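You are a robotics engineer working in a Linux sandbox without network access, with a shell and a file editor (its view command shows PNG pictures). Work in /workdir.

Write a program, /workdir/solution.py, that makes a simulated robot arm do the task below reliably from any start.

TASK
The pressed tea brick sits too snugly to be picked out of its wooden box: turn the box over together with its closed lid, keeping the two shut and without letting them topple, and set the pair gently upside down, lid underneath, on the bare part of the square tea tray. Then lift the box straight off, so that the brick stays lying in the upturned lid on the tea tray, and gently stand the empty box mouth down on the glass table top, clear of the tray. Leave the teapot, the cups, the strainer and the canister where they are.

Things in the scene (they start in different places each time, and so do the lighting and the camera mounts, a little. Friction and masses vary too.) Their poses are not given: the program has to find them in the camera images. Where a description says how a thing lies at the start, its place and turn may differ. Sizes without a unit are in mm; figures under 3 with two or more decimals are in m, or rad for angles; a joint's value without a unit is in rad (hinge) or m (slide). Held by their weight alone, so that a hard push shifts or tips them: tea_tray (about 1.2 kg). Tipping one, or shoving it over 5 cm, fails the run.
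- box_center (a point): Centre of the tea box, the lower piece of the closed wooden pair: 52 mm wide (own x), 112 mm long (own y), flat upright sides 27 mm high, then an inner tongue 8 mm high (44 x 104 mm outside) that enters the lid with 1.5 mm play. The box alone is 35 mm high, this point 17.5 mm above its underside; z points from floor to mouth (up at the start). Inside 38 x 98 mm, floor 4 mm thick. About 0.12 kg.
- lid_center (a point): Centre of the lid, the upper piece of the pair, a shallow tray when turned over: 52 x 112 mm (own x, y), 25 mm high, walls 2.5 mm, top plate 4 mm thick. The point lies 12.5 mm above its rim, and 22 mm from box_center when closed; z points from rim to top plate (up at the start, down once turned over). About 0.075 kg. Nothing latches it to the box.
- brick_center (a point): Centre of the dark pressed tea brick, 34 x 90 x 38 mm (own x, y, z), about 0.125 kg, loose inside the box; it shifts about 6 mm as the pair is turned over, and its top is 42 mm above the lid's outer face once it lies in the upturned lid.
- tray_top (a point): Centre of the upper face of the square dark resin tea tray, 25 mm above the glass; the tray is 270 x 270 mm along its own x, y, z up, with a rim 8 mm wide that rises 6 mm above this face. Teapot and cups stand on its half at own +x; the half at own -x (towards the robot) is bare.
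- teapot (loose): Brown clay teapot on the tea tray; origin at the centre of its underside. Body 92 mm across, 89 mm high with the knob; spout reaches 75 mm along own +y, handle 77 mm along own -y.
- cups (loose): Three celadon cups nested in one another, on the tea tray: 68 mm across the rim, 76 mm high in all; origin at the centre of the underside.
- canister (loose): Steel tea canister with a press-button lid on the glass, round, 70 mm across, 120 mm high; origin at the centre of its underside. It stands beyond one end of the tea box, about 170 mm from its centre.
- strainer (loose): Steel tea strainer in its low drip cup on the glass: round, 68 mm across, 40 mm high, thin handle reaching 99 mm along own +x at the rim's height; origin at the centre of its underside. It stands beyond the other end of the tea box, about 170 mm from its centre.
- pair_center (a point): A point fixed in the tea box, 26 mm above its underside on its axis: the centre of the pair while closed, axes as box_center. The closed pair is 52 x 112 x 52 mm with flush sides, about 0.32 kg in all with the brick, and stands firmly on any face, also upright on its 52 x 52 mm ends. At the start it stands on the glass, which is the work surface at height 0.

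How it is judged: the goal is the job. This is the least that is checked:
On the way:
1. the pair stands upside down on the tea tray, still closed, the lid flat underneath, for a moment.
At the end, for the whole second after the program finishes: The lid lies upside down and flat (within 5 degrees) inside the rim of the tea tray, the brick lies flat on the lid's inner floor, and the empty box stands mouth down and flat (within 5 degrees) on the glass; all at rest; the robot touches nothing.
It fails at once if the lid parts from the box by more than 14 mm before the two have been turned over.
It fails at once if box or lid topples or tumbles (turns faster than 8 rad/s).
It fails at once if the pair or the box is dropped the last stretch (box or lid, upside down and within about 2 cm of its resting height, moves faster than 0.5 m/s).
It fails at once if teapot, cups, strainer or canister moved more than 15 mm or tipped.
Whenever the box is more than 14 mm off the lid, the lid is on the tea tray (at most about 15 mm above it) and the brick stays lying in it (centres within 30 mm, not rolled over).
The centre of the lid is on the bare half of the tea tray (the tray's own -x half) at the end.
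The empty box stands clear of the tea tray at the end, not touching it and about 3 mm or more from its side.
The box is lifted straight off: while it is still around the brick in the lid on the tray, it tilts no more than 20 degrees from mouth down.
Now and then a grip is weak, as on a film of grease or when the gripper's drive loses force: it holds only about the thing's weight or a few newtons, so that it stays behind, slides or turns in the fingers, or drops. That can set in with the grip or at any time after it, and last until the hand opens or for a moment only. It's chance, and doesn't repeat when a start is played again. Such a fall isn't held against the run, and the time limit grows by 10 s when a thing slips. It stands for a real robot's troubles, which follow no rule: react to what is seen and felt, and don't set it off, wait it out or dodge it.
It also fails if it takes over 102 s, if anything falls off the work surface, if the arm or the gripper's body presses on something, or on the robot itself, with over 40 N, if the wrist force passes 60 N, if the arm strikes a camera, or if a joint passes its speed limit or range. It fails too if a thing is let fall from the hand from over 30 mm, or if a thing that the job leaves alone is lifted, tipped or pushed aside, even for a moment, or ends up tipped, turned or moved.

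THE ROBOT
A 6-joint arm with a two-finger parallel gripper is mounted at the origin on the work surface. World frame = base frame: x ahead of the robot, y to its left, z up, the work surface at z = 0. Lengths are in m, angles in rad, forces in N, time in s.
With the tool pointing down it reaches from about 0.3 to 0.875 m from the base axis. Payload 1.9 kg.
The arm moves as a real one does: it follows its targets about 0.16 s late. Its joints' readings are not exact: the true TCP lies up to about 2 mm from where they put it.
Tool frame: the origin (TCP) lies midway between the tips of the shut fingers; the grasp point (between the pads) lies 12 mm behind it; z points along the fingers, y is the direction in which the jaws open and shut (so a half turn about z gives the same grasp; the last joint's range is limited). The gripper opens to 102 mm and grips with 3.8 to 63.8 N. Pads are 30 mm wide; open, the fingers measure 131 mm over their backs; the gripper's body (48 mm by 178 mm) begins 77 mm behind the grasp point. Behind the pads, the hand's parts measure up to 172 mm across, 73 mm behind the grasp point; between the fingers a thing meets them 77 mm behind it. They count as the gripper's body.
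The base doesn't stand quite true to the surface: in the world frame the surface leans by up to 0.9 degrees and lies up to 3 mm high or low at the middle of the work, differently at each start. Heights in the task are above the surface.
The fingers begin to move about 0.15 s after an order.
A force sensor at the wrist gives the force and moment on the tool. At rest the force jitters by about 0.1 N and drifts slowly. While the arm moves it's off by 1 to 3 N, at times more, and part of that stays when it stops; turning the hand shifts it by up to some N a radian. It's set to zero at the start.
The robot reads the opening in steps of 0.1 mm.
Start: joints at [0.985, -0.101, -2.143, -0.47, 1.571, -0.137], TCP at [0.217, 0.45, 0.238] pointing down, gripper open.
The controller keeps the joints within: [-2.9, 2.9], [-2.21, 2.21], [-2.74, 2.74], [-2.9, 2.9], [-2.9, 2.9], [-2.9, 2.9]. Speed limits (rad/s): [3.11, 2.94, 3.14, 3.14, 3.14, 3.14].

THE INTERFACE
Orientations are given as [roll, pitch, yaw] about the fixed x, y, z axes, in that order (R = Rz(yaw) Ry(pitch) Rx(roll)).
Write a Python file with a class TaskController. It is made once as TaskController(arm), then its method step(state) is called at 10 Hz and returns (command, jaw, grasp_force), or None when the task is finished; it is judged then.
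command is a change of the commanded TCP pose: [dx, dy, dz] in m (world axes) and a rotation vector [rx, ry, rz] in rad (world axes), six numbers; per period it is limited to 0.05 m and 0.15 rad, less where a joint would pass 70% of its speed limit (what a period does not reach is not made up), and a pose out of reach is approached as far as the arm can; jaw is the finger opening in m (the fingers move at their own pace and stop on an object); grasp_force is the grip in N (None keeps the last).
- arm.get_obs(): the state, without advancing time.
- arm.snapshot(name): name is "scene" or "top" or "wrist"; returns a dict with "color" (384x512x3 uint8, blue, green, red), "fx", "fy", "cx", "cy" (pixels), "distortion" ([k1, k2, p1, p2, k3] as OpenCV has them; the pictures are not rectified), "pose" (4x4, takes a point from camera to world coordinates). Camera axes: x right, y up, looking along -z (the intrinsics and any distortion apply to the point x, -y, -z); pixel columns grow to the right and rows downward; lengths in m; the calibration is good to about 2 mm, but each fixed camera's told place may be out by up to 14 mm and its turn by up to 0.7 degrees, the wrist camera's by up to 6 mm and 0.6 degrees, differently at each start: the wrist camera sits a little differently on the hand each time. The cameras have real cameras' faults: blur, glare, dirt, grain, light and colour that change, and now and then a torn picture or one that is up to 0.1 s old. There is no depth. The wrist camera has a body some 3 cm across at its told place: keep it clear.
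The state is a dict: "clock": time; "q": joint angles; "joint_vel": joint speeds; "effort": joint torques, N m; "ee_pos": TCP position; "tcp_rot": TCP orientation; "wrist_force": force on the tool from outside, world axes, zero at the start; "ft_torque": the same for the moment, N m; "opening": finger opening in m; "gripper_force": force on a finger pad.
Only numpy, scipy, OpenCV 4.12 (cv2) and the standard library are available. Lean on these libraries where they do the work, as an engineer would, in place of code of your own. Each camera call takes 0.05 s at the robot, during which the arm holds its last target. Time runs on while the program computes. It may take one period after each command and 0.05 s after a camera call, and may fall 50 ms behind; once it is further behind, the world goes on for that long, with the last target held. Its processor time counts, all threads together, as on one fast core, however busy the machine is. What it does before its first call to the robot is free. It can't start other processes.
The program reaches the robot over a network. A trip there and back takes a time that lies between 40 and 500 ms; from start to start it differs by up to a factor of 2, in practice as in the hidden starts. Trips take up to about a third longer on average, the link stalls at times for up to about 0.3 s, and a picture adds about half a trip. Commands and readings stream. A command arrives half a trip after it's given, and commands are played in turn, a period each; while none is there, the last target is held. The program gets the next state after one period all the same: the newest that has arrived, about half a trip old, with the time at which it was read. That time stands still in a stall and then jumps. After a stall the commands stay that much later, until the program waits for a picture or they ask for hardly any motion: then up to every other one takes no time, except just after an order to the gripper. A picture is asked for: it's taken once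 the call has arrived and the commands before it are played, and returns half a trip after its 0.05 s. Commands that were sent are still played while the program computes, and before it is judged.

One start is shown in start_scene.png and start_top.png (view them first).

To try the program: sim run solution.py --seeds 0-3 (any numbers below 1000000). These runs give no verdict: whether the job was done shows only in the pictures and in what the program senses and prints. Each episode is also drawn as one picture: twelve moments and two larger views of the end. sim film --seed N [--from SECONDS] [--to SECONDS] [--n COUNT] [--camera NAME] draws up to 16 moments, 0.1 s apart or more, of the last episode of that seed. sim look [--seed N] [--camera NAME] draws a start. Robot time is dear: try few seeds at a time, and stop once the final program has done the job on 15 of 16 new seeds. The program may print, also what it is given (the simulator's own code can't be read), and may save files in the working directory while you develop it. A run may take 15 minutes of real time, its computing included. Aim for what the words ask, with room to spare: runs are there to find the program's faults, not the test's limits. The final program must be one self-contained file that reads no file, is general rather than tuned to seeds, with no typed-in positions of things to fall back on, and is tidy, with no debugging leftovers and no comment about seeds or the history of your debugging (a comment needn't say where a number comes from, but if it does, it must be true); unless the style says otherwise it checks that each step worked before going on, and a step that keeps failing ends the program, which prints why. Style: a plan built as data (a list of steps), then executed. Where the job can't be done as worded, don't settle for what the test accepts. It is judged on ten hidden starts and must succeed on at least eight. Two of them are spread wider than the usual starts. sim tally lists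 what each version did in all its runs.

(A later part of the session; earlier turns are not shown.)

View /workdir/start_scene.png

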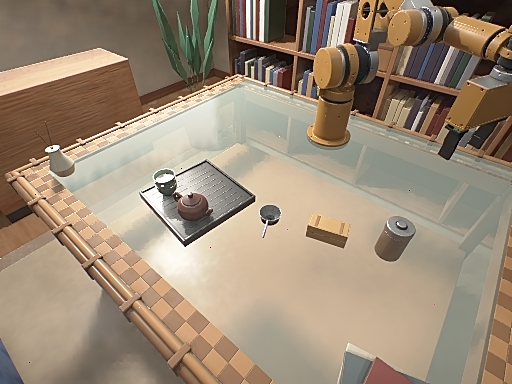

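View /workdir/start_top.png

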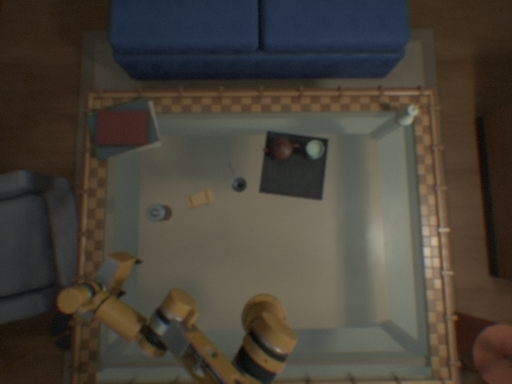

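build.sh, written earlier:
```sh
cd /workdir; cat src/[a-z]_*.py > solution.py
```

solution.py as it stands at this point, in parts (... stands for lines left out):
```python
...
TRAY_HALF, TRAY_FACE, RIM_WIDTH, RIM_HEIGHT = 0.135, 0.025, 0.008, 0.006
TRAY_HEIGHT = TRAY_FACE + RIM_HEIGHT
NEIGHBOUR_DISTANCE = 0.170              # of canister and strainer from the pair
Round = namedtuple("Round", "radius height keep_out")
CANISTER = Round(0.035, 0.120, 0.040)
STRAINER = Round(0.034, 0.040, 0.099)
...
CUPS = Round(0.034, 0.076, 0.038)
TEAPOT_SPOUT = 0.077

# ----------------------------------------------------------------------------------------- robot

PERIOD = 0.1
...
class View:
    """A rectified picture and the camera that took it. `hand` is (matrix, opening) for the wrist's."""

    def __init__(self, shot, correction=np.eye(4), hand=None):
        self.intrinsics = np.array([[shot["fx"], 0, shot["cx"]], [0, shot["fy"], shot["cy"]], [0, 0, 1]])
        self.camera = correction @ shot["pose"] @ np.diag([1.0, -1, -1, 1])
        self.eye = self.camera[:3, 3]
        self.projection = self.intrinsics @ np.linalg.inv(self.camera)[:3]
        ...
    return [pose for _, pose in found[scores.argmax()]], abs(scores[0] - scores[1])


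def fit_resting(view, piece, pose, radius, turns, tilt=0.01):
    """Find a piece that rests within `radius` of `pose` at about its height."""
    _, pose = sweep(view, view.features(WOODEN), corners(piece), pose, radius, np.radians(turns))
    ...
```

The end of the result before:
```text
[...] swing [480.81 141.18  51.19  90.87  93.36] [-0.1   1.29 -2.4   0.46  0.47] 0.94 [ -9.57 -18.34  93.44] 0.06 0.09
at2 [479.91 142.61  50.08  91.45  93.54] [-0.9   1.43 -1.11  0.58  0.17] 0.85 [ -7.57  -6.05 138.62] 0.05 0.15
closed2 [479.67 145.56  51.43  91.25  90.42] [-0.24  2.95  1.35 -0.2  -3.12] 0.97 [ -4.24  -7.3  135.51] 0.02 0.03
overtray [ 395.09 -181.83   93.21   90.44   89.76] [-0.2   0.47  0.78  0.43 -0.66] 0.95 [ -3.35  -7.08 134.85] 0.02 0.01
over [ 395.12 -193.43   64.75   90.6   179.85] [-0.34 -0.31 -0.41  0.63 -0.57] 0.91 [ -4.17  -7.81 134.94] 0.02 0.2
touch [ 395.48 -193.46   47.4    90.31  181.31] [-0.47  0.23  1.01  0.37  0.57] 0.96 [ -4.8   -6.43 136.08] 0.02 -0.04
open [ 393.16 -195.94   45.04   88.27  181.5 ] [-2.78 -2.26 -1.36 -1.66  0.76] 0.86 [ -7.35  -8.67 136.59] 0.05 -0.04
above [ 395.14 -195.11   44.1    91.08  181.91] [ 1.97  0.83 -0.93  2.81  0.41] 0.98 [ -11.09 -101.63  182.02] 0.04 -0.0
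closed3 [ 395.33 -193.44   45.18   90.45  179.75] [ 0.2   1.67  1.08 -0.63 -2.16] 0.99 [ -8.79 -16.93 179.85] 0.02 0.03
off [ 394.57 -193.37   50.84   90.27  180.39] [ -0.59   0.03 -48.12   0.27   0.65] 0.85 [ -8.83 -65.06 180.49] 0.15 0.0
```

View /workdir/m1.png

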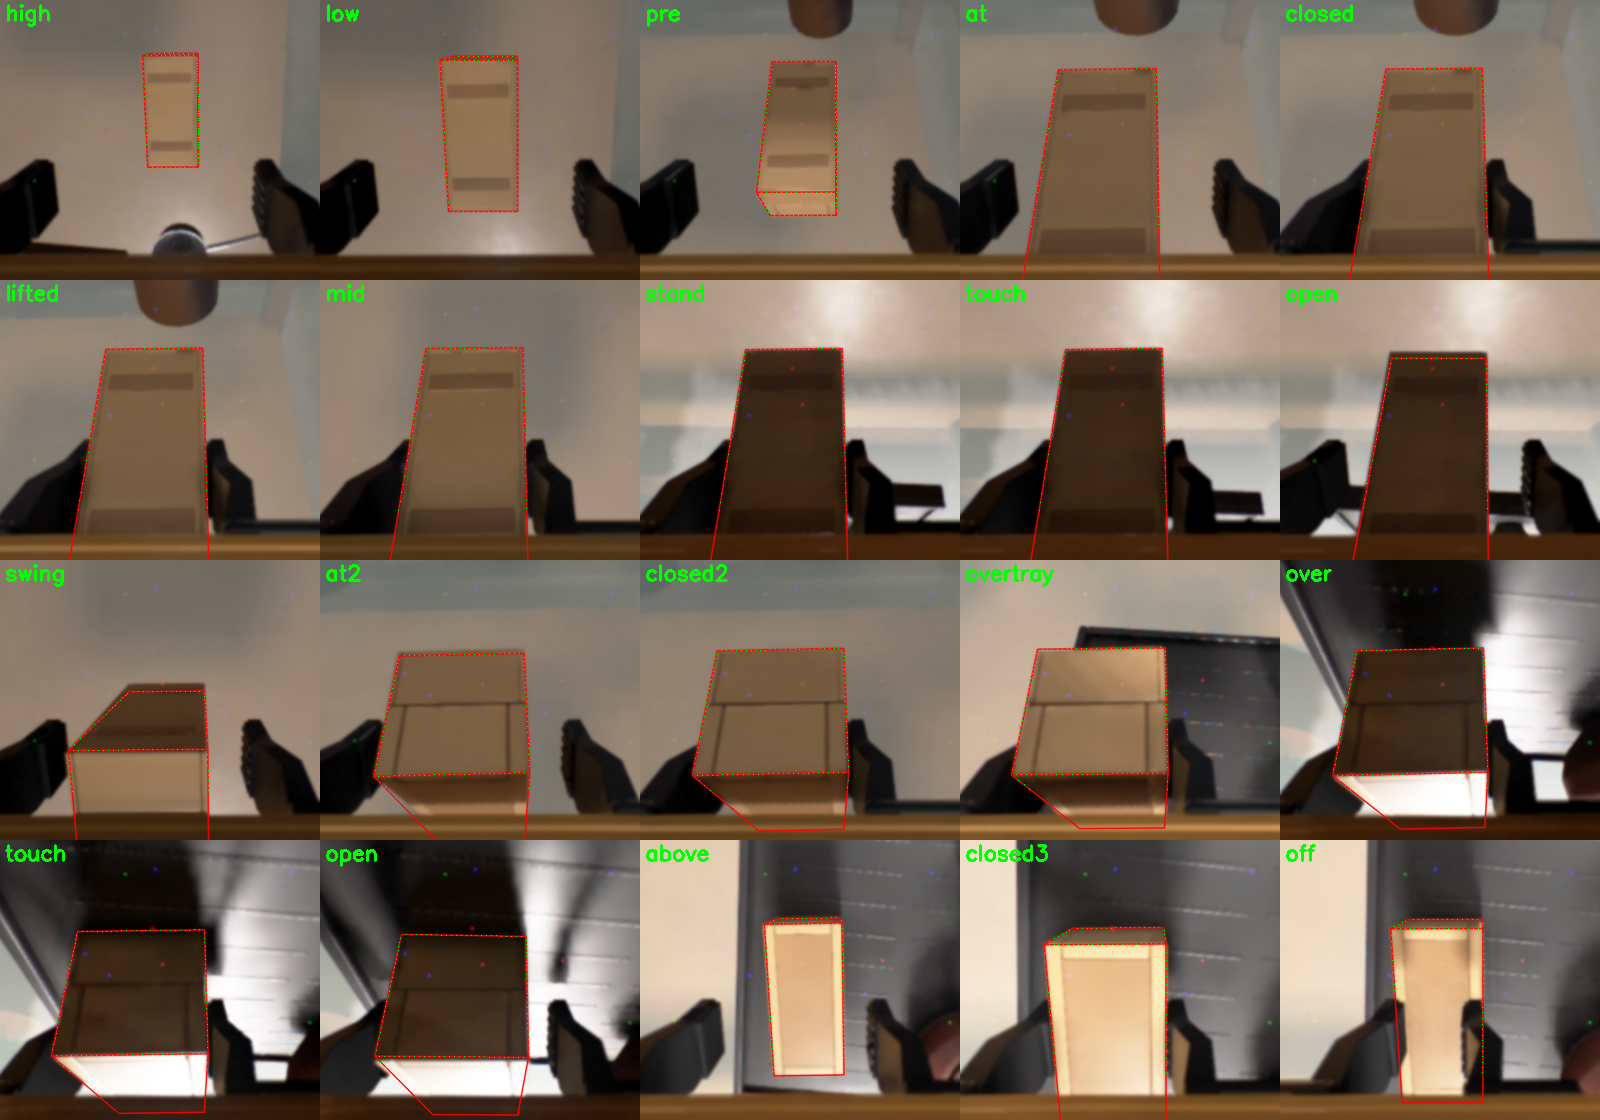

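```bash
cd /workdir; python3 - <<'E'
s=open('src/a_geometry.py').read()
old=s[s.index('Round = namedtuple'):s.index('# ----------------------------------------------------------------------------------------- robot')]
s=s.replace(old,'''Round = namedtuple("Round", "radius height")
CANISTER, STRAINER = Round(0.035, 0.120), Round(0.034, 0.040)
TEAPOT, CUPS = Round(0.046, 0.089), Round(0.034, 0.076)
STRAINER_HANDLE, TEAPOT_SPOUT = 0.099, 0.077

''')
open('src/a_geometry.py','w').write(s)
s=open('src/b_vision.py').read()
s=s[:s.index('def fit_resting')]+'''def fit_resting(view, piece, pose, radius, turns=(0,), tilt=0.01, allowed=None):
    """Find a piece that rests within `radius` of `pose`, at about its height and within about `tilt` of it."""
    _, pose = sweep(view, view.features(WOODEN), corners(piece), pose, radius, np.radians(turns), allowed)
    level, pitched = frame(pose * [1, 1, 1, 1, 0]), frame([0, 0, 0, 0, pose[4]])
    spread = [0.01, 0.01, 0.004 + 0.05 * tilt, tilt, tilt, 0.1]
    fit = fit_cuboid(view, level, transform(pitched, corners(piece)), WOODEN, spread)
    return Fit(fit.matrix @ pitched, fit.support)


def fit_held(view, piece, pose, pitch_spread=0.15):
    """Find a piece between the pads, where it can only have slid and pitched from `pose`."""
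    def fit(start):
        return fit_cuboid(view, frame(start), corners(piece), WOODEN, [0.01, 0.001, 0.01, 0.01, pitch_spread, 0.01])

    unmoved = fit(pose)
    if unmoved.support > 0.8:
        return unmoved
    starts = [pose + [0, 0, -drop, 0, turn * pitch_spread] for drop in (-0.005, 0.006, 0.016, 0.03) for turn in (-2, 0, 2)]
    slid = max(map(fit, starts), key=lambda result: result.support)
    return slid if slid.support > unmoved.support + 0.15 else unmoved


def brightness(view, piece, pose, along, across):
    """The log brightness of a patch of a lying piece's upper face, taken at both ends and both sides."""
    upper = np.sign(np.cos(pose[4])) * piece.height / 2
    points = np.array(list(product(np.linspace(*along, 5), np.linspace(*across, 5), [upper])))
    points = transform(frame(pose), np.vstack([points * [x, y, 1] for x, y in product((-1, 1), repeat=2)]))
    return np.median(np.log(view.sample(view.project(points)[None]).mean(-1)))


def shows_stripes(view, pose):
    """Whether the pair's upper face is the lid's, which has a dark stripe across each end."""
    stripes, inward, outward = (brightness(view, PAIR, pose, along, (0.003, 0.015))
                                for along in ((0.034, 0.039), (0.022, 0.028), (0.044, 0.047)))
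    return (inward + outward) / 2 - stripes > 0.06


def shows_brick(view, piece, pose):
    """Whether the middle of the upper face is much darker than its wooden border."""
    return brightness(view, piece, pose, (0, 0.04), (0.024, 0.0255)) - brightness(view, piece, pose, (0, 0.03), (0, 0.008)) > 0.35


'''
s=s.replace('''    def __init__(self, shot, correction=np.eye(4), hand=None):''','''    def __init__(self, shot, hand=None):''').replace('correction @ shot["pose"]','shot["pose"]')
open('src/b_vision.py','w').write(s)
E
cat > src/c_plan.py <<'E'
# ------------------------------------------------------------------------------ world and planning

CLEARANCE = 0.007                       # of a carried piece above what lies below it
TRAVEL_HEIGHT, STANDOFF = 0.17, 0.075
STEP_UP = (0.018, 0.040)                # a carried piece rises while its gap to an obstacle is in this range

# Where the hand holds a piece, as arguments of offset(). The first two span the seam.
FROM_LID = [(0, 0.003, np.radians(-lean)) for lean in (45, 33)]
FROM_FLOOR = (0, -0.002, np.radians(-135))
BOX_ALONE = (0, -0.013, -LID_DOWN)

Step = namedtuple("Step", "what action arguments", defaults=[()])


@dataclass
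class World:
    """What the program knows of the scene."""
    tray: np.ndarray = None
    piece: Piece = PAIR                 # what is being handled,
    pose: np.ndarray = None             # where it is
    grasp: tuple = None                 # and where the hand holds it, if it does
    lid: np.ndarray = None              # the lid's pose, once it lies on the tray
    posts: list = field(default_factory=lambda: [(0, 0, 0.075, 0.36)])      # x, y, radius, top; first the arm's base
    levels: list = field(default_factory=list)                              # x, y, height of the glass, error

    def glass(self, places):
        """The height of the glass: a nearly level plane through the measured points."""
        x, y, z, error = np.transpose(self.levels)
        rows = np.vstack([np.c_[np.ones_like(x), x - x.mean(), y - y.mean()] / error[:, None], np.eye(3)[1:] / 0.008])
        plane = np.linalg.lstsq(rows, np.r_[z / error, 0, 0], rcond=None)[0]
        return plane[0] + (places[..., :2] - [x.mean(), y.mean()]) @ plane[1:]

    def tray_gaps(self, piece, poses):
        """How far a piece is outside the tray, and how far inside its rim."""
        outside, inside = rectangle_gaps(piece, poses, self.tray, TRAY_HALF)
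        return outside, inside - RIM_WIDTH

    def lid_gap(self, poses):
        if self.lid is None:
            return np.full(poses.shape[:-1], np.inf)
        return rectangle_gaps(BOX, poses, self.lid, [LID.length / 2, WIDTH / 2])[0]

    def at_height(self, piece, poses, floor):
        placed = np.array(poses, float)
        placed[..., 2] = self.glass(placed) + floor + half_extent(piece, placed[..., 4])[1]
        return placed

    def resting(self, piece, poses):
        """The poses at the height at which the piece touches glass or tray, or sits in the lid."""
        floor = np.where(self.tray_gaps(piece, poses)[1] > -RIM_WIDTH, TRAY_FACE, 0.0)
        return self.at_height(piece, poses, floor + (self.lid_gap(poses) < -WIDTH / 2) * (LID.height - BOX.tongue))

    def carried(self, piece, poses):
        """The poses at the height at which the piece clears glass, tray and brick."""
        outside, inside = self.tray_gaps(piece, poses)
        tray = np.interp(outside, STEP_UP, [TRAY_HEIGHT, 0]) - np.interp(inside, [0.004, 0.012], [0, RIM_HEIGHT])
        brick = np.interp(self.lid_gap(poses), STEP_UP, [TRAY_FACE + BRICK_TOP, 0])
        return self.at_height(piece, poses, np.maximum(tray, brick) + CLEARANCE)

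    def note_rest(self, error):
        """Take the height at which the piece now rests as a measurement of the glass."""
        height = self.glass(self.pose) + self.pose[2] - self.resting(self.piece, self.pose)[2]
        self.levels.append((*self.pose[:2], height, error))

    def room(self, centres, radii):
        """The least distance of each set of balls from the things that must be left alone."""
        posts = np.array(self.posts)
        beside = np.hypot(centres[..., :1] - posts[:, 0], centres[..., 1:2] - posts[:, 1]) - posts[:, 2]
        above = centres[..., 2:] - posts[:, 3]
        distance = np.hypot(np.maximum(beside, 0), np.maximum(above, 0)) + np.minimum(np.maximum(beside, above), 0)
        return (distance.min(-1) - radii).min(-1)

    def margin(self, piece, poses, grasp):
        """How safe it is to hold a piece at each pose: 0 at a contact or a joint's limit, 1 with ample room."""
        hands = offset(poses, *grasp)
        joints, wrist, link_root = solve_arm(hands)
        link = np.linspace(wrist, link_root, 3, axis=-2)
        hand = transform(frame(hands), HAND_BALLS[:, :3])
        return np.minimum.reduce([
            self.room(hand, HAND_BALLS[:, 3]) / 0.025,
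            self.room(link, 0.06) / 0.03,
            self.room(transform(frame(poses), corners(piece)), 0.0) / 0.03,
            (link[..., 2].min(-1) - 0.06 - TRAY_HEIGHT) / 0.04,
            ((JOINT_LIMITS - np.abs(joints)) / [0.3, 0.3, 0.2, 0.3, 0.3, 0.4]).min(-1),
            (-joints[..., 2] - 0.2) / 0.4,                          # elbow not stretched
            (np.sin(joints[..., 4]) - 0.2) / 0.2])                  # wrist not singular

    def route_margin(self, piece, starts, goals, grasp):
        return self.margin(piece, self.carried(piece, np.linspace(starts, goals, 10)), grasp).min(0)

    def take_margin(self, pose, grasp):
        """The margin of taking the piece at `pose`, from the hand's standoff on."""
        back = STANDOFF * frame(offset(pose, *grasp))[:3, 2]
        return self.margin(self.piece, np.linspace(pose, pose + [*back, 0, 0], 3), grasp).min()


def poses_of(places, headings, pitch):
    """Every place with every heading, counted so that the last joint stays in its range."""
    poses = np.array([(*place[:2], 0, heading, pitch) for place, heading in product(places, headings)])
    poses[:, 3] = wrap(poses[:, 3], azimuth(poses))
    return poses


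def pitched(poses, pitch):
    return poses * [1, 1, 1, 1, 0] + [0, 0, 0, 0, pitch]


def grid(centre, radius, spacing):
    ticks = np.arange(-radius, radius + 1e-9, spacing)
    places = np.array(list(product(ticks, ticks))) + centre[:2]
    return places[on_table(places)]


def travel(starts, goals):
    """A measure of the way between poses, in metres."""
    change = goals - starts
    return np.linalg.norm(change[..., :2], axis=-1) + 0.08 * np.abs(change[..., 3])


def choose(what, margins, costs):
    """The index of the safest option; among those with ample room, of the cheapest."""
    best = np.argmax(np.minimum(margins, 1) - costs) if len(margins) else None
    if best is None or margins[best] < 0.1:
        raise Hopeless(f"there is no safe {what}")
    return best


def choose_grasp(world, grasps):
    """The heading, of those that leave the piece as it lies, and the grasp with which to take it."""
    turns = [0] if rest_pitch(world.pose[4]) == ON_END else [0, np.pi]
    options = list(product(poses_of([world.pose], world.pose[3] + np.array(turns), world.pose[4]), grasps))
    for pose, _ in options:
        pose[2] = world.pose[2]
    margins = np.array([world.take_margin(pose, grasp) for pose, grasp in options])
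    costs = [0.1 * grasps.index(grasp) + 0.02 * abs(wrap(pose[3] - world.pose[3])) for pose, grasp in options]
    return options[choose(f"way to take the {world.piece.name}", margins, np.array(costs))]


def choose_bed(world, start):
    """Where on the tray's bare half to lay the pair down."""
    local = np.array(list(product((-0.066, -0.074, -0.082), np.linspace(-0.04, 0.04, 5), [0])))
    turns = np.radians([side + turn for side, turn in product((-90, 90), (-10, 0, 10))])
    beds = poses_of(transform(frame(world.tray), local), world.tray[3] + turns, LID_DOWN)
    turning = world.carried(PAIR, np.linspace(pitched(beds, ON_END), beds, 5))
    beds = world.resting(PAIR, beds)
    margins = np.minimum.reduce([
        world.margin(PAIR, turning, FROM_FLOOR).min(0),
        world.margin(PAIR, beds, FROM_FLOOR),
        world.margin(BOX, box_of(beds), BOX_ALONE),
        (world.tray_gaps(PAIR, turning)[1].min(0) - 0.004) / 0.018])
    return beds[choose("place on the tray", margins, travel(start, beds))]


def choose_stand(world, start, grasp, bed):
    """Where on the glass the pair is upright on its way from `start` to the tray."""
    stands = np.vstack([poses_of([place], [azimuth(place) + np.copysign(np.pi / 2, bed[3] - azimuth(bed))], ON_END)
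                        for place in grid(start, 0.36, 0.04)])
    stands = stands[world.tray_gaps(PAIR, stands)[0] > STEP_UP[1] + 0.01]
    standing = world.resting(PAIR, stands)
    margins = np.minimum.reduce([world.margin(PAIR, standing, grasp), world.margin(PAIR, standing, FROM_FLOOR),
                                 world.room(standing[:, None, :3] * [1, 1, 0], 0.0) / PAIR.length])
    costs = 1.3 * travel(start, stands) + travel(stands, bed)
    kept = np.argsort(costs - np.minimum(margins, 1))[:50]
    stands, margins, costs = stands[kept], margins[kept], costs[kept]
    margins = np.minimum.reduce([margins, world.route_margin(PAIR, start, stands, grasp),
                                 world.route_margin(PAIR, stands, pitched(bed, ON_END), FROM_FLOOR)])
    return stands[choose("place to stand the pair", margins, costs)]


def choose_box_place(world, start):
    """Where on the glass to stand the empty box."""
    places = poses_of(grid(start, 0.3, 0.02), [start[3]], LID_DOWN)
    places = places[world.tray_gaps(BOX, places)[0] > STEP_UP[1] + 0.005]
    margins = world.margin(BOX, world.resting(BOX, places), BOX_ALONE)
    kept = np.argsort(travel(start, places) - np.minimum(margins, 1))[:50]
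    margins = np.minimum(margins[kept], world.route_margin(BOX, start, places[kept], BOX_ALONE))
    return places[kept][choose("place for the box", margins, travel(start, places[kept]))]


def choose_refuge(world):
    """The nearest pose in which the held piece can rest."""
    here = pitched(world.pose, rest_pitch(world.pose[4]))
    if world.piece is BOX and world.lid_gap(here) < STEP_UP[0]:
        in_lid = np.linalg.norm(here[:2] - world.lid[:2]) < 0.006
        return here if in_lid else choose_box_place(world, here)
    if max(world.tray_gaps(world.piece, here)) > 0.003:
        return here
    places = poses_of(grid(here, 0.12, 0.01), [here[3]], here[4])
    outside, inside = world.tray_gaps(world.piece, places)
    places = places[(outside > 0.03) | ((inside > 0.008) & (world.piece is PAIR))]
    margins = world.margin(world.piece, world.resting(world.piece, places), world.grasp)
    return places[choose("place to put it down", margins, 5 * travel(here, places))]


def rest_pitch(pitch):
    """The pitch into which a piece would fall from standing on an edge."""
    if abs(pitch - ON_END) < np.arctan2(PAIR.height, PAIR.length):
        return ON_END
    return LID_UP if pitch < ON_END else LID_DOWN


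def box_of(pair):
    return offset(pair, up=(BOX.height - PAIR.height) / 2)


def lid_of(pair):
    return offset(pair, up=(PAIR.height - LID.height) / 2)


def on_bare_half(world, pose):
    along = (pose[:2] - world.tray[:2]) @ direction(world.tray[3])
    return along < -WIDTH / 2 and world.tray_gaps(PAIR, pose)[1] > 0.002


def box_is_placed(world):
    return world.tray_gaps(BOX, world.pose)[0] > 0.012 and abs(world.pose[4] - LID_DOWN) < np.radians(5)


SURVEY = [Step("survey the table", "survey"),
          Step("look at the tray", "measure_tray"),
          Step("look at the pair", "measure_pair")]
RECOVERY = [Step("put down what is in the hand", "put_down"),
            Step("find the piece again", "find_again")]


def taking(name, pose, grasp):
    return [Step(f"move up to the {name}", "approach", (pose[3], grasp)),
            Step(f"reach for the {name}", "reach", (grasp,)),
            Step(f"grip the {name}", "grip"),
            Step(f"lift the {name}", "lift")]


def leaving(name):
    return [Step(f"set down the {name}", "set_down"), Step(f"let go of the {name}", "release")]


def plan_turning(world):
    """The steps that bring the pair upside down onto the tray, and its pose there."""
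    pitch = rest_pitch(world.pose[4])
    start, grasp = choose_grasp(world, FROM_LID if pitch == LID_UP else [FROM_FLOOR])
    bed = choose_bed(world, start)
    upright = pitched(bed, ON_END)
    plan = taking("pair", start, grasp)
    if pitch == LID_UP:
        plan += [Step("turn the pair on end", "carry", (choose_stand(world, start, grasp, bed),)),
                 *leaving("upright pair"),
                 Step("swing round to the box's side", "reach", (FROM_FLOOR,)),
                 Step("grip the upright pair", "grip"),
                 Step("lift the upright pair", "lift")]
    elif pitch == LID_DOWN or world.route_margin(PAIR, start, upright, grasp) < 0.6:
        plan += [Step("bring the pair into the open", "carry", (choose_stand(world, start, grasp, bed),))]
    plan += [Step("carry the pair over the tray", "carry", (upright,)),
             Step("turn the pair lid down", "carry", (bed,)),
             *leaving("turned pair")]
    return plan, bed


def make_plan(world):
    """The steps that lead from the present state of the world to the end of the job."""
    plan, box = [], None
    if world.piece is PAIR:
        if rest_pitch(world.pose[4]) == LID_DOWN and on_bare_half(world, world.pose):
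            bed = choose_grasp(world, [BOX_ALONE])[0]
        else:
            plan, bed = plan_turning(world)
        plan += [Step("check that the pair lies lid down", "check_turned")]
        box = box_of(bed)
    elif not box_is_placed(world):
        box = choose_grasp(world, [BOX_ALONE])[0]
    if box is not None:
        plan += [*taking("box", box, BOX_ALONE),
                 Step("carry the box to the glass", "carry", (choose_box_place(world, box),)),
                 *leaving("box")]
    return plan + [Step("check the box", "check_box"), Step("check lid and brick", "check_lid")]


E
cat > src/d_exec.py <<'E'
# ------------------------------------------------------------------------------------- execution

Pace = namedtuple("Pace", "speed turn_rate")
FREE, NEAR, LADEN, GENTLE = Pace(0.35, 1.3), Pace(0.11, 1.1), Pace(0.14, 0.8), Pace(0.05, 0.5)
JOINT_RATE, TOUCH_SPEED = 1.5, 0.005
GRIP_FORCE, GRIP_OPENING = 22.0, 0.076
TOUCH_FORCE, BUMP_FORCE = 2.0, 12.0
SLIDE_LIMIT, TILT_LIMIT = 0.005, np.radians(6)
GOOD_FIT, TRIES = 0.55, 4
STAY = np.zeros(6)


class TaskController:
    """Executes the plans. An action is a generator that yields one command per period."""

    def __init__(self, arm):
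        self.arm, self.world = arm, World()
        self.jaw = FULL_OPENING
        self.forces = deque(maxlen=10)
        self.program = self.run()
        self.state = None
        self.target = self.hand = None          # the commanded pose, of the tool as a matrix and of the hand
        self.told_mount = self.mount = None     # the wrist camera in the hand's frame
        self.scene_view, self.guesses = None, []
        self.empty_force = 0.0

    def step(self, state):
        self.state = state
        self.forces.append(np.asarray(state["wrist_force"]))
        command = next(self.program, None)
        return None if command is None else (command, self.jaw, GRIP_FORCE)

    def run(self):
        self.target = rigid(Rotation.from_euler("xyz", self.state["tcp_rot"]).as_matrix(), self.state["ee_pos"])
        self.hand = pose_of(self.target @ np.linalg.inv(HAND_TO_TOOL), np.zeros(5))
        failures = Counter()
        try:
            while not (yield from self.execute(SURVEY, failures)):
                self.world = World()
            while not (yield from self.execute(make_plan(self.world), failures)):
                while not (yield from self.execute(RECOVERY, failures)):
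                    pass
            print(f"{self.state['clock']:.1f} s: done")
        except Hopeless as reason:
            print(f"{self.state['clock']:.1f} s: stopped, because {reason}")

    def execute(self, plan, failures):
        """Carry out the steps up to the first that fails; returns whether all of them worked."""
        for step in plan:
            try:
                yield from getattr(self, step.action)(*step.arguments)
            except Trouble as reason:
                print(f"{self.state['clock']:.1f} s: could not {step.what}: {reason}")
                failures[step.what] += 1
                if failures[step.what] >= TRIES:
                    raise Hopeless(f"the step '{step.what}' failed {TRIES} times") from reason
                return False
        return True

    # ---- motion

    def command(self, hand):
        """The command that takes the target to a hand pose."""
        target = frame(hand) @ HAND_TO_TOOL
        turn = Rotation.from_matrix(target[:3, :3] @ self.target[:3, :3].T).as_rotvec()
        shift = target[:3, 3] - self.target[:3, 3]
        self.target, self.hand = target, hand
        return np.r_[shift, turn]

    def follow(self, waypoints, pace, watch=None):
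        """Move the hand smoothly through the waypoints; `watch` is called every period."""
        points = np.vstack([self.hand, waypoints])
        path = np.vstack([np.linspace(a, b, 8, endpoint=False) for a, b in zip(points, points[1:])] + [points[-1]])
        change = np.diff(path, axis=0)
        durations = np.maximum.reduce([np.linalg.norm(change[:, :3], axis=1) / pace.speed,
                                       np.linalg.norm(change[:, 3:], axis=1) / pace.turn_rate,
                                       np.abs(np.diff(solve_arm(path)[0], axis=0)).max(1) / JOINT_RATE])
        times = np.r_[0, np.cumsum(durations + 1e-6)]
        ticks = np.arange(-1.5 * PERIOD, times[-1] + 2.5 * PERIOD, PERIOD)
        samples = np.transpose([np.interp(ticks, times, column) for column in path.T])
        start_force = self.force()
        for hand in np.vstack([uniform_filter1d(samples, 5, axis=0, mode="nearest")[:-1], points[-1]]):
            yield self.command(hand)
            if np.linalg.norm(self.force()) > np.linalg.norm(start_force) + BUMP_FORCE:
                raise Trouble("the hand ran into something")
            if watch:
                watch()

    def settle(self):
        """Wait until the arm has come to rest at its target."""
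        for _ in range(15):
            lag = np.linalg.norm(self.state["ee_pos"] - self.target[:3, 3])
            if lag < 0.003 and np.abs(self.state["joint_vel"]).max() < 0.025:
                return
            yield STAY
        if lag > 0.008:
            raise Trouble("the arm did not reach its target")

    def travel_to(self, hand):
        """Move the empty hand to a pose, over the things on the table if it is some way off."""
        hand = np.r_[hand[:3], wrap(hand[3], azimuth(hand)), hand[4]]
        if travel(self.hand, hand) < 0.1 and abs(hand[3] - self.hand[3]) < 0.2:
            yield from self.follow([hand], NEAR if self.hand[2] < TRAVEL_HEIGHT and hand[2] < TRAVEL_HEIGHT else FREE)
        else:
            above = [raised(end, max(TRAVEL_HEIGHT - end[2], 0)) for end in (self.hand, hand)]
            yield from self.follow([*above, hand], FREE)
        yield from self.settle()

    def hover(self, place, height, heading):
        yield from self.travel_to(np.array([*place[:2], height, heading, 0]))

    def open_hand(self):
        self.jaw, self.world.grasp = GRIP_OPENING, None
        for _ in range(20):
            yield STAY
            if self.state["opening"] > GRIP_OPENING - 0.006:
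                return
        raise Trouble("the fingers did not open")

    def lower(self, depth):
        """Sink slowly by at most `depth`; returns whether something was touched."""
        yield from self.settle()
        start, free = self.hand, self.force()[2]
        descent = np.arange(TOUCH_SPEED * PERIOD, max(depth, 0.002), TOUCH_SPEED * PERIOD)
        for sunk in np.r_[descent, [descent[-1]] * 4]:
            yield self.command(raised(start, -sunk))
            if self.forces[-1][2] - free > TOUCH_FORCE:
                yield self.command(raised(self.hand, np.clip(self.state["ee_pos"][2] - self.target[2, 3], 0, 0.003)))
                return True
        return False

    # ---- senses

    def force(self):
        return np.median(list(self.forces)[-3:], axis=0)

    def holds_something(self):
        return abs(self.state["opening"] - WIDTH) < 0.005

    def watch_grip(self):
        if not self.holds_something():
            raise Trouble("it has left the fingers")
        if self.state["gripper_force"] < GRIP_FORCE / 2:
            raise Trouble("the grip has gone weak")

    def watch_load(self):
        self.watch_grip()
        if self.force()[2] - np.median(list(self.forces)[:6], axis=0)[2] > 0.7 * PAIR.weight:
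            raise Trouble("its weight has left the hand")

    def wrist_view(self):
        shot = self.arm.snapshot("wrist")
        hand = shot["pose"] @ np.linalg.inv(self.told_mount)
        return View({**shot, "pose": hand @ self.mount}, (hand, self.state["opening"]))

    def see(self, what, find):
        """The fit that `find` makes in a wrist picture, and the picture; a poor one is taken again."""
        for _ in range(2):
            view = self.wrist_view()
            fit = find(view)
            if fit.support > GOOD_FIT:
                return fit, view
        raise Trouble(f"the {what} is not seen where it should be")

    def see_resting(self, radius=0.015, turns=(0,)):
        """Measure the pose of the resting piece; returns the picture."""
        world = self.world
        fit, view = self.see(world.piece.name, lambda view: fit_resting(view, world.piece, world.pose, radius, turns))
        world.pose = pitched(pose_of(fit.matrix, world.pose), world.pose[4])
        return view

    def see_held(self, pitch_spread=0.15):
        """The held piece's pose, and the hand's."""
        piece, view = self.world.piece, self.wrist_view()
        hand = pose_of(view.hand[0], self.hand)
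        expected = self.held_pose(hand)
        fit = fit_held(view, piece, expected, pitch_spread)
        return pose_of(fit.matrix, expected) if fit.support > GOOD_FIT else expected, hand

    def held_pose(self, hand):
        along, up, pitch = self.world.grasp
        return offset(offset(hand, pitch=-pitch), -along, -up)

    def has_slipped(self):
        """Whether the piece has moved in the hand; if so, the grasp is brought up to date."""
        world = self.world
        seen, hand = self.see_held()
        expected = self.held_pose(hand)
        slipped = np.linalg.norm(seen[:3] - expected[:3]) > SLIDE_LIMIT or abs(seen[4] - expected[4]) > TILT_LIMIT
        if slipped:
            world.grasp = offset_between(seen, hand)
        world.pose = self.held_pose(hand)
        return slipped

    # ---- actions: finding the things

    def survey(self):
        if self.mount is None:
            shot, hand = self.arm.snapshot("wrist"), frame(self.hand)
            fit = calibrate_wrist(View(shot, (hand, FULL_OPENING)))
            if fit.support < GOOD_FIT:
                raise Trouble("the wrist camera does not show the fingers")
            self.told_mount = np.linalg.inv(hand) @ shot["pose"]
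            self.mount = fit.matrix @ self.told_mount
            self.home = self.hand
        yield from self.travel_to(self.home)
        top, self.scene_view = View(self.arm.snapshot("top")), View(self.arm.snapshot("scene"))
        self.world.tray = spot_tray(top)
        self.guesses = spot_pair(top, self.scene_view, self.world.tray)

    def measure_tray(self):
        world = self.world
        yield from self.hover(world.tray, 0.32, world.tray[3])
        fit, view = self.see("tray", lambda view: fit_tray(view, world.tray))
        world.tray = pitched(pose_of(fit.matrix, world.tray), 0)
        world.levels.append((*world.tray[:2], world.tray[2] - TRAY_HEIGHT, 0.002))
        pot, cups = spot_tea_set(view, world.tray)
        spout = (TEAPOT_SPOUT - 0.02) * direction(world.tray[3] + np.pi / 2)
        world.posts += [(*cups[:2], CUPS.radius, TRAY_FACE + CUPS.height),
                        (*pot[:2], TEAPOT.radius, TRAY_FACE + 0.6 * TEAPOT.height),
                        (*pot[:2], 0.75 * TEAPOT.radius, TRAY_FACE + TEAPOT.height),
                        *[(*(pot[:2] + side * spout), 0.025, TRAY_FACE + 0.8 * TEAPOT.height) for side in (1, -1)]]

    def measure_pair(self):
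        world = self.world
        for world.pose in self.guesses:
            across = azimuth(world.pose) + wrap(2 * (world.pose[3] + np.pi / 2 - azimuth(world.pose))) / 2
            yield from self.hover(world.pose, 0.25, across)
            try:
                view = self.see_resting(0.05, (-6, 0, 6))
                break
            except Trouble:
                continue
        else:
            raise Trouble("it is at none of the places that looked like it")
        world.note_rest(0.003)
        canister, strainer = spot_neighbours([self.scene_view, view], world.pose)[0]
        world.posts += [(*canister[:2], *CANISTER), (*strainer[:2], STRAINER_HANDLE - 0.02, STRAINER.height)]

    # ---- actions: handling

    def approach(self, heading, grasp):
        world = self.world
        world.pose[3] = heading + wrap(2 * (world.pose[3] - heading)) / 2
        self.jaw = GRIP_OPENING
        yield from self.travel_to(offset(offset(world.pose, *grasp), up=STANDOFF))
        self.see_resting()

    def reach(self, grasp):
        yield from self.follow([offset(self.world.pose, *grasp)], NEAR)
        yield from self.settle()

    def grip(self):
        world = self.world
        self.empty_force = self.force()[2]
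        self.jaw, world.grasp = WIDTH - 0.02, offset_between(world.pose, self.hand)
        for _ in range(12):
            yield STAY
            if self.holds_something() and self.state["gripper_force"] > 0.8 * GRIP_FORCE:
                break
        self.watch_grip()
        seen, hand = self.see_held(pitch_spread=0.01)
        world.pose = pitched(seen, world.pose[4])
        world.grasp = offset_between(world.pose, hand)
        if abs(world.pose[2] - world.resting(world.piece, world.pose)[2]) < 0.008:
            world.note_rest(0.0015)

    def lift(self):
        """Straight up: the pair just off the ground, the box until it clears what it stood on."""
        world = self.world
        height = max(world.carried(BOX, world.pose)[2] - world.pose[2], CLEARANCE) if world.piece is BOX else CLEARANCE
        yield from self.follow([raised(self.hand, height)], GENTLE, self.watch_grip)
        yield from self.settle()
        self.watch_grip()
        if world.piece is PAIR and self.empty_force - self.force()[2] < 0.45 * PAIR.weight:
            raise Trouble("the hand does not bear its weight")
        if world.piece is BOX and self.has_slipped():
            raise Trouble("it has slid in the fingers")

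    def carry(self, goal):
        world = self.world
        self.forces.extend([self.force()] * self.forces.maxlen)
        poses = world.carried(world.piece, np.linspace(self.held_pose(self.hand), goal, 40))
        yield from self.follow(offset(poses, *world.grasp), LADEN, self.watch_load)
        yield from self.settle()
        self.watch_grip()
        if self.has_slipped():
            raise Trouble("it has slid in the fingers")

    def set_down(self):
        """Lower the piece until it rests, and level it for as long as it is tilted."""
        world = self.world
        for _ in range(TRIES):
            level = world.resting(world.piece, pitched(world.pose, rest_pitch(world.pose[4])))
            if abs(world.pose[4] - level[4]) > TILT_LIMIT / 2:
                poses = raised(world.resting(world.piece, np.linspace(world.pose, level, 10)), 0.003)
                yield from self.follow(offset(poses, *world.grasp), GENTLE)
            gap = self.held_pose(self.hand)[2] - level[2]
            if gap > 2 * CLEARANCE:
                yield from self.follow([raised(self.hand, CLEARANCE - gap)], GENTLE)
            touched = yield from self.lower(self.held_pose(self.hand)[2] - level[2] + 0.006)
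            yield from self.settle()
            if not self.holds_something():
                raise Trouble("it has left the fingers")
            slipped = self.has_slipped()
            if (touched or slipped) and abs(world.pose[4] - level[4]) < TILT_LIMIT:
                world.pose = pitched(world.pose, level[4])
                return
        raise Trouble("it does not come to rest flat")

    def release(self):
        yield from self.open_hand()
        self.see_resting(0.006)

    # ---- actions: checks

    def check_turned(self):
        """From above, the pair must show the box's floor; from then on the box is the piece."""
        world = self.world
        yield from self.travel_to(offset(offset(box_of(world.pose), *BOX_ALONE), up=STANDOFF))
        if shows_stripes(self.see_resting(), world.pose) or not on_bare_half(world, world.pose):
            raise Trouble("it does not lie lid down on the bare half of the tray")
        world.piece, world.lid, world.pose = BOX, lid_of(world.pose), box_of(world.pose)

    def check_box(self):
        yield from self.hover(self.world.pose, 0.15, self.hand[3])
        self.see_resting()
        if not box_is_placed(self.world):
            raise Trouble("it does not stand flat and clear of the tray")

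    def check_lid(self):
        world = self.world
        yield from self.hover(world.lid, 0.2, world.lid[3])
        fit, view = self.see("lid", lambda view: fit_resting(view, LID, world.lid, 0.02))
        lid = pose_of(fit.matrix, world.lid)
        if not (on_bare_half(world, lid) and shows_brick(view, LID, lid)):
            raise Trouble("the brick is not seen in the lid on the bare half of the tray")

    # ---- actions: recovery

    def put_down(self):
        """If the piece is still between the pads, bring it to rest at the nearest place and let go."""
        world = self.world
        for _ in range(3):
            yield STAY
        if world.grasp is not None:
            world.pose = self.held_pose(self.hand)
        if world.grasp is not None and self.holds_something():
            self.has_slipped()
            refuge = choose_refuge(world)
            try:
                if travel(world.pose, refuge) > 0.001:
                    poses = world.carried(world.piece, np.linspace(world.pose, refuge, 20))
                    yield from self.follow(offset(poses, *world.grasp), LADEN)
                    world.pose = poses[-1]
                yield from self.set_down()
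            except Trouble as reason:
                print(f"{self.state['clock']:.1f} s: letting go, although {reason}")
        yield from self.open_hand()

    def find_again(self):
        """Look from above for the piece in each of the ways in which it may have come to rest."""
        world = self.world
        last = world.pose
        yield from self.follow([raised(self.hand, max(0.12 - self.hand[2], 0))], NEAR)
        yield from self.hover(last, 0.22, self.hand[3])
        fit, view = self.see(world.piece.name, lambda view: find_fallen(view, world))
        pose = pose_of(fit.matrix, last)
        if world.piece is BOX:
            pose[4] = wrap(pose[4], LID_DOWN)
        elif abs(np.sin(pose[4])) > 0.5:
            pose[3:] = last[3] + wrap(4 * (pose[3] - last[3])) / 4, ON_END
        else:
            pose[4] = LID_UP if shows_stripes(view, pose) else LID_DOWN
        world.pose = pose


def find_fallen(view, world):
    """The best fit of the piece near the place where it was last."""
    last, turns = world.pose, np.arange(-90, 90, 12)
    if world.piece is PAIR:
        ways = product((LID_UP, ON_END), (0, TRAY_FACE))
    else:
        ways = product([LID_DOWN], (0, TRAY_FACE, TRAY_FACE + LID.height - BOX.tongue, TRAY_FACE + BRICK_TOP))
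    fits = [fit_resting(view, world.piece, world.at_height(world.piece, pitched(last, pitch), floor), 0.14, turns, 0.1)
            for pitch, floor in ways]
    return max(fits, key=lambda fit: fit.support)
E
sh dev/build.sh
cat > dev/wrap.py <<'E'
import sys, pickle, time, hashlib, importlib.util, numpy as np
spec=importlib.util.spec_from_file_location('solution','/workdir/solution.py'); S=importlib.util.module_from_spec(spec); sys.modules['solution']=S; spec.loader.exec_module(S)
def fm(p): return None if p is None else np.r_[p[:3]*1e3,np.degrees(p[3:])].round(1).tolist()
class Arm:
    def __init__(s,a,o): s.a,s.o=a,o
    def snapshot(s,n):
        r=s.a.snapshot(n); w=s.o.world
        s.o.pics.append(dict(cam=n,shot=r,state=s.o.state,what=s.o.what,mount=s.o.mount,told=s.o.told_mount,piece=w.piece.name,pose=None if w.pose is None else w.pose.copy(),grasp=w.grasp,tray=w.tray,lid=w.lid,levels=list(w.levels),posts=list(w.posts),hand=s.o.hand)); return r
class TaskController(S.TaskController):
    def __init__(s,arm):
        s.pics=[];s.log=[];s.what='';s.lines=[]
        super().__init__(Arm(arm,s))
        for n in ('fit_held','fit_resting','fit_tray'):
            def mk(f,n):
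                def g(v,*a,**k):
                    r=f(v,*a,**k); s.pics[-1].setdefault('fits',[]).append((n,a[0].name if n!='fit_tray' else 'tray',r.matrix,r.support,a[1] if n!='fit_tray' else a[0])); return r
                return g
            setattr(S,n,mk(getattr(S,n),n))
    def execute(s,plan,fail):
        for st in plan:
            s.what=st.what
            ok=yield from super().execute([st],fail)
            s.lines.append(f"{s.state['clock']:5.1f} {st.what:34s} {ok} {fm(s.world.pose)} Fz {s.force()[2]:.1f}")
            if not ok: return False
        return True
    def inject(s,r): return r
    def step(s,st):
        try: r=super().step(st)
        except Exception: s.save(); raise
        s.log.append(dict(st,what=s.what,hand=s.hand,target=s.target[:3,3]))
        if r is None or (st['clock']>101 and not hasattr(s,'late')): s.late=1; s.save()
        return s.inject(r) if r is not None else None
    def save(s):
        tag=hashlib.md5([p for p in s.pics if p['cam']=='top'][0]['shot']['pose'].tobytes()).hexdigest()[:6]
        pickle.dump((s.log,s.pics,s.lines),open(f'/workdir/data/run_{tag}.pkl','wb')); print('saved',tag)
E
cat > dev/tplan.py <<'E'
import sys,time; sys.path[:0]=['.','dev']
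from solution import *
import solution as S
def fm(p): return np.r_[p[:3]*1e3,np.degrees(p[3:])].round(0).tolist()
rng=np.random.default_rng(int(sys.argv[1])); N=int(sys.argv[2]); bad=0
ch=S.choose; M=[]
def choose(w,m,c):
    i=ch(w,m,c); M.append((w,round(float(m[i]),2))); return i
S.choose=choose; T=[]; worst={}
for k in range(N):
    while True:
        side=rng.choice([-1,1]); w=World()
        w.tray=np.array([rng.uniform(.42,.66),side*rng.uniform(.08,.38),.031,rng.uniform(-.25,.25),0])
        w.pose=np.array([rng.uniform(.47,.74),-side*rng.uniform(.08,.38),.026,np.pi/2+rng.uniform(-.7,.7),0])
        e=rng.choice([-1,1]); c=offset(w.pose,e*.17); s=offset(w.pose,-e*.17)
        if min(rectangle_gaps(Piece('',.052,.052,0,0),p,w.tray,.135)[0] for p in(c,s))>.04 and .47<np.hypot(*w.tray[:2])<.72 and np.hypot(*w.pose[:2])<.78: break
    e=rng.choice([-1,1]); pot,cups=transform(frame(w.tray),np.array([[.07,e*.06,0],[.075,-e*.075,0]]))
    sp=.057*direction(w.tray[3]+np.pi/2)
    w.posts+=[(*cups[:2],.034,.101),(*pot[:2],.046,.078),(*pot[:2],.035,.114),(*(pot[:2]+sp),.025,.096),(*(pot[:2]-sp),.025,.096),(*c[:2],.035,.12),(*s[:2],.079,.04)]
    w.levels=[(.5,0,0,.002)]; M.clear(); t=time.process_time()
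    try: plan=make_plan(w); err=''
    except Hopeless as e: err=str(e); bad+=1
    T.append(time.process_time()-t)
    for a,b in M: worst.setdefault(a,[]).append(b)
    if err or min(b for a,b in M)<.5 or k<3: print(fm(w.tray),fm(w.pose),err,M, [] if err else [fm(s.arguments[0]) for s in plan if s.action=='carry'])
print(bad,np.mean(T),{a:np.percentile(b,[0,5,25,50]).round(2).tolist() for a,b in worst.items()})
E
python3 dev/tplan.py 0 150
```

```text
[485.0, 92.0, 31.0, -14.0, 0.0] [690.0, -354.0, 26.0, 99.0, 0.0]  [('way to take the pair', 0.71), ('place on the tray', 0.7), ('place to stand the pair', 0.9), ('place for the box', 1.05)] [[370.0, -154.0, 0.0, -113.0, 90.0], [418.0, 129.0, 51.0, -94.0, 90.0], [418.0, 129.0, 51.0, -94.0, 180.0], [318.0, 329.0, 0.0, -94.0, 180.0]]
[550.0, 361.0, 31.0, 9.0, 0.0] [471.0, -337.0, 26.0, 53.0, 0.0]  [('way to take the pair', 1.01), ('place on the tray', 1.16), ('place to stand the pair', 1.09), ('place for the box', 1.52)] [[431.0, -137.0, 0.0, -108.0, 90.0], [484.0, 309.0, 51.0, -81.0, 90.0], [484.0, 309.0, 51.0, -81.0, 180.0], [344.0, 309.0, 0.0, -81.0, 180.0]]
[585.0, 197.0, 31.0, -10.0, 0.0] [665.0, -238.0, 26.0, 75.0, 0.0]  [('way to take the pair', 1.01), ('place on the tray', 0.98), ('place to stand the pair', 0.97), ('place for the box', 1.07)] [[425.0, -78.0, 0.0, -100.0, 90.0], [513.0, 169.0, 51.0, -110.0, 90.0], [513.0, 169.0, 51.0, -110.0, 180.0], [373.0, 249.0, 0.0, -110.0, 180.0]]
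[432.0, 201.0, 31.0, -9.0, 0.0] [495.0, -254.0, 26.0, 74.0, 0.0]  [('way to take the pair', 1.01), ('place on the tray', 0.47), ('place to stand the pair', 0.19), ('place for the box', 1.07)] [[415.0, -174.0, 0.0, 67.0, 90.0], [373.0, 251.0, 51.0, 91.0, 90.0], [373.0, 251.0, 51.0, 91.0, 180.0], [393.0, 451.0, 0.0, 91.0, 180.0]]
[555.0, 167.0, 31.0, -2.0, 0.0] [691.0, -268.0, 26.0, 127.0, 0.0]  [('way to take the pair', 0.12), ('place on the tray', 1.02), ('place to stand the pair', 0.25), ('place for the box', 1.0)] [[371.0, -188.0, 0.0, 63.0, 90.0], [487.0, 129.0, 51.0, 88.0, 90.0], [487.0, 129.0, 51.0, 88.0, 180.0], [347.0, 249.0, 0.0, 88.0, 180.0]]
[520.0, 329.0, 31.0, -14.0, 0.0] [569.0, -104.0, 26.0, 102.0, 0.0]  [('way to take the pair', 1.01), ('place on the tray', 1.02), ('place to stand the pair', 0.29), ('place for the box', 1.0)] [[369.0, -24.0, 0.0, 86.0, 90.0], [446.0, 306.0, 51.0, 76.0, 90.0], [446.0, 306.0, 51.0, 76.0, 180.0], [306.0, 326.0, 0.0, 76.0, 180.0]]
[546.0, -237.0, 31.0, -12.0, 0.0] [735.0, 251.0, 26.0, 50.0, 0.0]  [('way to take the pair', 0.6), ('place on the tray', 0.99), ('place to stand the pair', 0.43), ('place for the box', 1.06)] [[495.0, 291.0, 0.0, 120.0, 90.0], [490.0, -184.0, 51.0, 88.0, 90.0], [490.0, -184.0, 51.0, 88.0, 180.0], [310.0, -304.0, 0.0, 88.0, 180.0]]
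[559.0, -139.0, 31.0, 9.0, 0.0] [602.0, 377.0, 26.0, 65.0, 0.0]  [('way to take the pair', 0.57), ('place on the tray', 0.99), ('place to stand the pair', 0.48), ('place for the box', 1.07)] [[282.0, 297.0, 0.0, -44.0, 90.0], [500.0, -189.0, 51.0, -91.0, 90.0], [500.0, -189.0, 51.0, -91.0, 180.0], [360.0, -269.0, 0.0, -91.0, 180.0]]
[612.0, 224.0, 31.0, 9.0, 0.0] [633.0, -277.0, 26.0, 123.0, 0.0]  [('way to take the pair', 0.22), ('place on the tray', 1.02), ('place to stand the pair', 0.27), ('place for the box', 1.0)] [[753.0, -117.0, 0.0, 81.0, 90.0], [553.0, 175.0, 51.0, 99.0, 90.0], [553.0, 175.0, 51.0, 99.0, 180.0], [413.0, 155.0, 0.0, 99.0, 180.0]]
[468.0, 234.0, 31.0, -14.0, 0.0] [514.0, -345.0, 26.0, 113.0, 0.0] there is no safe place to stand the pair [('way to take the pair', 0.18), ('place on the tray', 1.12)] []
[583.0, 331.0, 31.0, 7.0, 0.0] [657.0, -354.0, 26.0, 116.0, 0.0]  [('way to take the pair', 0.21), ('place on the tray', 1.02), ('place to stand the pair', 0.38), ('place for the box', 1.0)] [[737.0, -74.0, 0.0, 84.0, 90.0], [523.0, 283.0, 51.0, 97.0, 90.0], [523.0, 283.0, 51.0, 97.0, 180.0], [383.0, 263.0, 0.0, 97.0, 180.0]]
[587.0, 139.0, 31.0, 14.0, 0.0] [651.0, -239.0, 26.0, 117.0, 0.0]  [('way to take the pair', 0.52), ('place on the tray', 1.02), ('place to stand the pair', 0.44), ('place for the box', 1.0)] [[331.0, -119.0, 0.0, 70.0, 90.0], [532.0, 84.0, 51.0, 104.0, 90.0], [532.0, 84.0, 51.0, 104.0, 180.0], [432.0, 344.0, 0.0, 104.0, 180.0]]
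[573.0, 317.0, 31.0, 3.0, 0.0] [522.0, -115.0, 26.0, 90.0, 0.0] there is no safe place to stand the pair [('way to take the pair', 1.01), ('place on the tray', 1.18)] []
[440.0, -343.0, 31.0, 13.0, 0.0] [541.0, 84.0, 26.0, 89.0, 0.0]  [('way to take the pair', 1.01), ('place on the tray', 0.97), ('place to stand the pair', 0.46), ('place for the box', 1.07)] [[381.0, 44.0, 0.0, -83.0, 90.0], [384.0, -396.0, 51.0, -87.0, 90.0], [384.0, -396.0, 51.0, -87.0, 180.0], [444.0, -596.0, 0.0, -87.0, 180.0]]
[579.0, 278.0, 31.0, -12.0, 0.0] [627.0, -301.0, 26.0, 114.0, 0.0]  [('way to take the pair', 0.46), ('place on the tray', 0.99), ('place to stand the pair', 0.52), ('place for the box', 1.07)] [[347.0, -221.0, 0.0, 58.0, 90.0], [523.0, 331.0, 51.0, 88.0, 90.0], [523.0, 331.0, 51.0, 88.0, 180.0], [383.0, 391.0, 0.0, 88.0, 180.0]]
[455.0, 305.0, 31.0, 5.0, 0.0] [586.0, -121.0, 26.0, 103.0, 0.0]  [('way to take the pair', 1.01), ('place on the tray', 1.16), ('place to stand the pair', 0.24), ('place for the box', 1.73)] [[386.0, -81.0, 0.0, 78.0, 90.0], [377.0, 338.0, 51.0, 95.0, 90.0], [377.0, 338.0, 51.0, 95.0, 180.0], [397.0, 538.0, 0.0, 95.0, 180.0]]
[592.0, 192.0, 31.0, -8.0, 0.0] [580.0, -212.0, 26.0, 130.0, 0.0] there is no safe way to take the pair [] []
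[578.0, 84.0, 31.0, -10.0, 0.0] [549.0, -284.0, 26.0, 107.0, 0.0] there is no safe place to stand the pair [('way to take the pair', 0.59), ('place on the tray', 1.02)] []
[556.0, 117.0, 31.0, 4.0, 0.0] [517.0, -327.0, 26.0, 105.0, 0.0]  [('way to take the pair', 0.49), ('place on the tray', 1.18), ('place to stand the pair', 0.16), ('place for the box', 1.08)] [[677.0, -167.0, 0.0, 76.0, 90.0], [485.0, 72.0, 51.0, 94.0, 90.0], [485.0, 72.0, 51.0, 94.0, 180.0], [325.0, 292.0, 0.0, 94.0, 180.0]]
[584.0, -190.0, 31.0, 12.0, 0.0] [693.0, 337.0, 26.0, 58.0, 0.0]  [('way to take the pair', 0.6), ('place on the tray', 0.79), ('place to stand the pair', 0.38), ('place for the box', 1.06)] [[453.0, 337.0, 0.0, 127.0, 90.0], [512.0, -164.0, 51.0, 102.0, 90.0], [512.0, -164.0, 51.0, 102.0, 180.0], [372.0, -224.0, 0.0, 102.0, 180.0]]
[425.0, -249.0, 31.0, 10.0, 0.0] [491.0, 195.0, 26.0, 63.0, 0.0] there is no safe place to stand the pair [('way to take the pair', 0.84), ('place on the tray', 0.99)] []
[437.0, -333.0, 31.0, -2.0, 0.0] [576.0, 121.0, 26.0, 59.0, 0.0] there is no safe place to stand the pair [('way to take the pair', 1.01), ('place on the tray', 0.99)] []
[584.0, -257.0, 31.0, 5.0, 0.0] [593.0, 113.0, 26.0, 74.0, 0.0] there is no safe place to stand the pair [('way to take the pair', 1.01), ('place on the tray', 1.02)] []
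[451.0, -158.0, 31.0, 11.0, 0.0] [557.0, 225.0, 26.0, 58.0, 0.0] there is no safe place to stand the pair [('way to take the pair', 0.69), ('place on the tray', 0.81)] []
[454.0, 320.0, 31.0, -7.0, 0.0] [487.0, -261.0, 26.0, 62.0, 0.0]  [('way to take the pair', 1.01), ('place on the tray', 0.95), ('place to stand the pair', 0.13), ('place for the box', 1.3)] [[447.0, -221.0, 0.0, 64.0, 90.0], [378.0, 310.0, 51.0, 83.0, 90.0], [378.0, 310.0, 51.0, 83.0, 180.0], [418.0, 570.0, 0.0, 83.0, 180.0]]
[502.0, 327.0, 31.0, -1.0, 0.0] [683.0, -356.0, 26.0, 122.0, 0.0] there is no safe way to take the pair [] []
[562.0, -307.0, 31.0, 1.0, 0.0] [652.0, 293.0, 26.0, 66.0, 0.0]  [('way to take the pair', 0.9), ('place on the tray', 1.02), ('place to stand the pair', 0.13), ('place for the box', 1.0)] [[772.0, 213.0, 0.0, -75.0, 90.0], [495.0, -269.0, 51.0, -89.0, 90.0], [495.0, -269.0, 51.0, -89.0, 180.0], [355.0, -289.0, 0.0, -89.0, 180.0]]
[428.0, -377.0, 31.0, -7.0, 0.0] [481.0, 268.0, 26.0, 94.0, 0.0] there is no safe place to stand the pair [('way to take the pair', 1.01), ('place on the tray', 0.99)] []
[652.0, 91.0, 31.0, 9.0, 0.0] [561.0, -280.0, 26.0, 122.0, 0.0]  [('way to take the pair', 0.13), ('place on the tray', 1.18), ('place to stand the pair', 0.17), ('place for the box', 1.19)] [[601.0, -200.0, 0.0, 72.0, 90.0], [585.0, 40.0, 51.0, 99.0, 90.0], [585.0, 40.0, 51.0, 99.0, 180.0], [445.0, 40.0, 0.0, 99.0, 180.0]]
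[520.0, 311.0, 31.0, 14.0, 0.0] [491.0, -292.0, 26.0, 122.0, 0.0] there is no safe way to take the pair [] []
[593.0, 182.0, 31.0, 12.0, 0.0] [662.0, -180.0, 26.0, 124.0, 0.0]  [('way to take the pair', 0.45), ('place on the tray', 1.02), ('place to stand the pair', 0.36), ('place for the box', 1.0)] [[342.0, -100.0, 0.0, 74.0, 90.0], [537.0, 129.0, 51.0, 102.0, 90.0], [537.0, 129.0, 51.0, 102.0, 180.0], [357.0, 249.0, 0.0, 102.0, 180.0]]
[573.0, 364.0, 31.0, -4.0, 0.0] [586.0, -166.0, 26.0, 114.0, 0.0] there is no safe place to stand the pair [('way to take the pair', 0.6), ('place on the tray', 1.02)] []
[426.0, -252.0, 31.0, 8.0, 0.0] [489.0, 176.0, 26.0, 80.0, 0.0] there is no safe place to stand the pair [('way to take the pair', 1.01), ('place on the tray', 0.99)] []
[498.0, -154.0, 31.0, 8.0, 0.0] [552.0, 354.0, 26.0, 65.0, 0.0]  [('way to take the pair', 0.56), ('place on the tray', 1.16), ('place to stand the pair', 0.17), ('place for the box', 1.1)] [[352.0, 434.0, 0.0, -39.0, 90.0], [430.0, -204.0, 51.0, -82.0, 90.0], [430.0, -204.0, 51.0, -82.0, 180.0], [310.0, -304.0, 0.0, -82.0, 180.0]]
[547.0, -155.0, 31.0, 4.0, 0.0] [550.0, 213.0, 26.0, 61.0, 0.0] there is no safe place to stand the pair [('way to take the pair', 0.71), ('place on the tray', 0.9)] []
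14 0.1238611578533333 {'way to take the pair': [0.12, 0.5, 0.87, 1.01], 'place on the tray': [0.47, 0.78, 0.98, 0.99], 'place to stand the pair': [0.13, 0.25, 0.74, 0.95], 'place for the box': [0.86, 1.0, 1.01, 1.07]}
```

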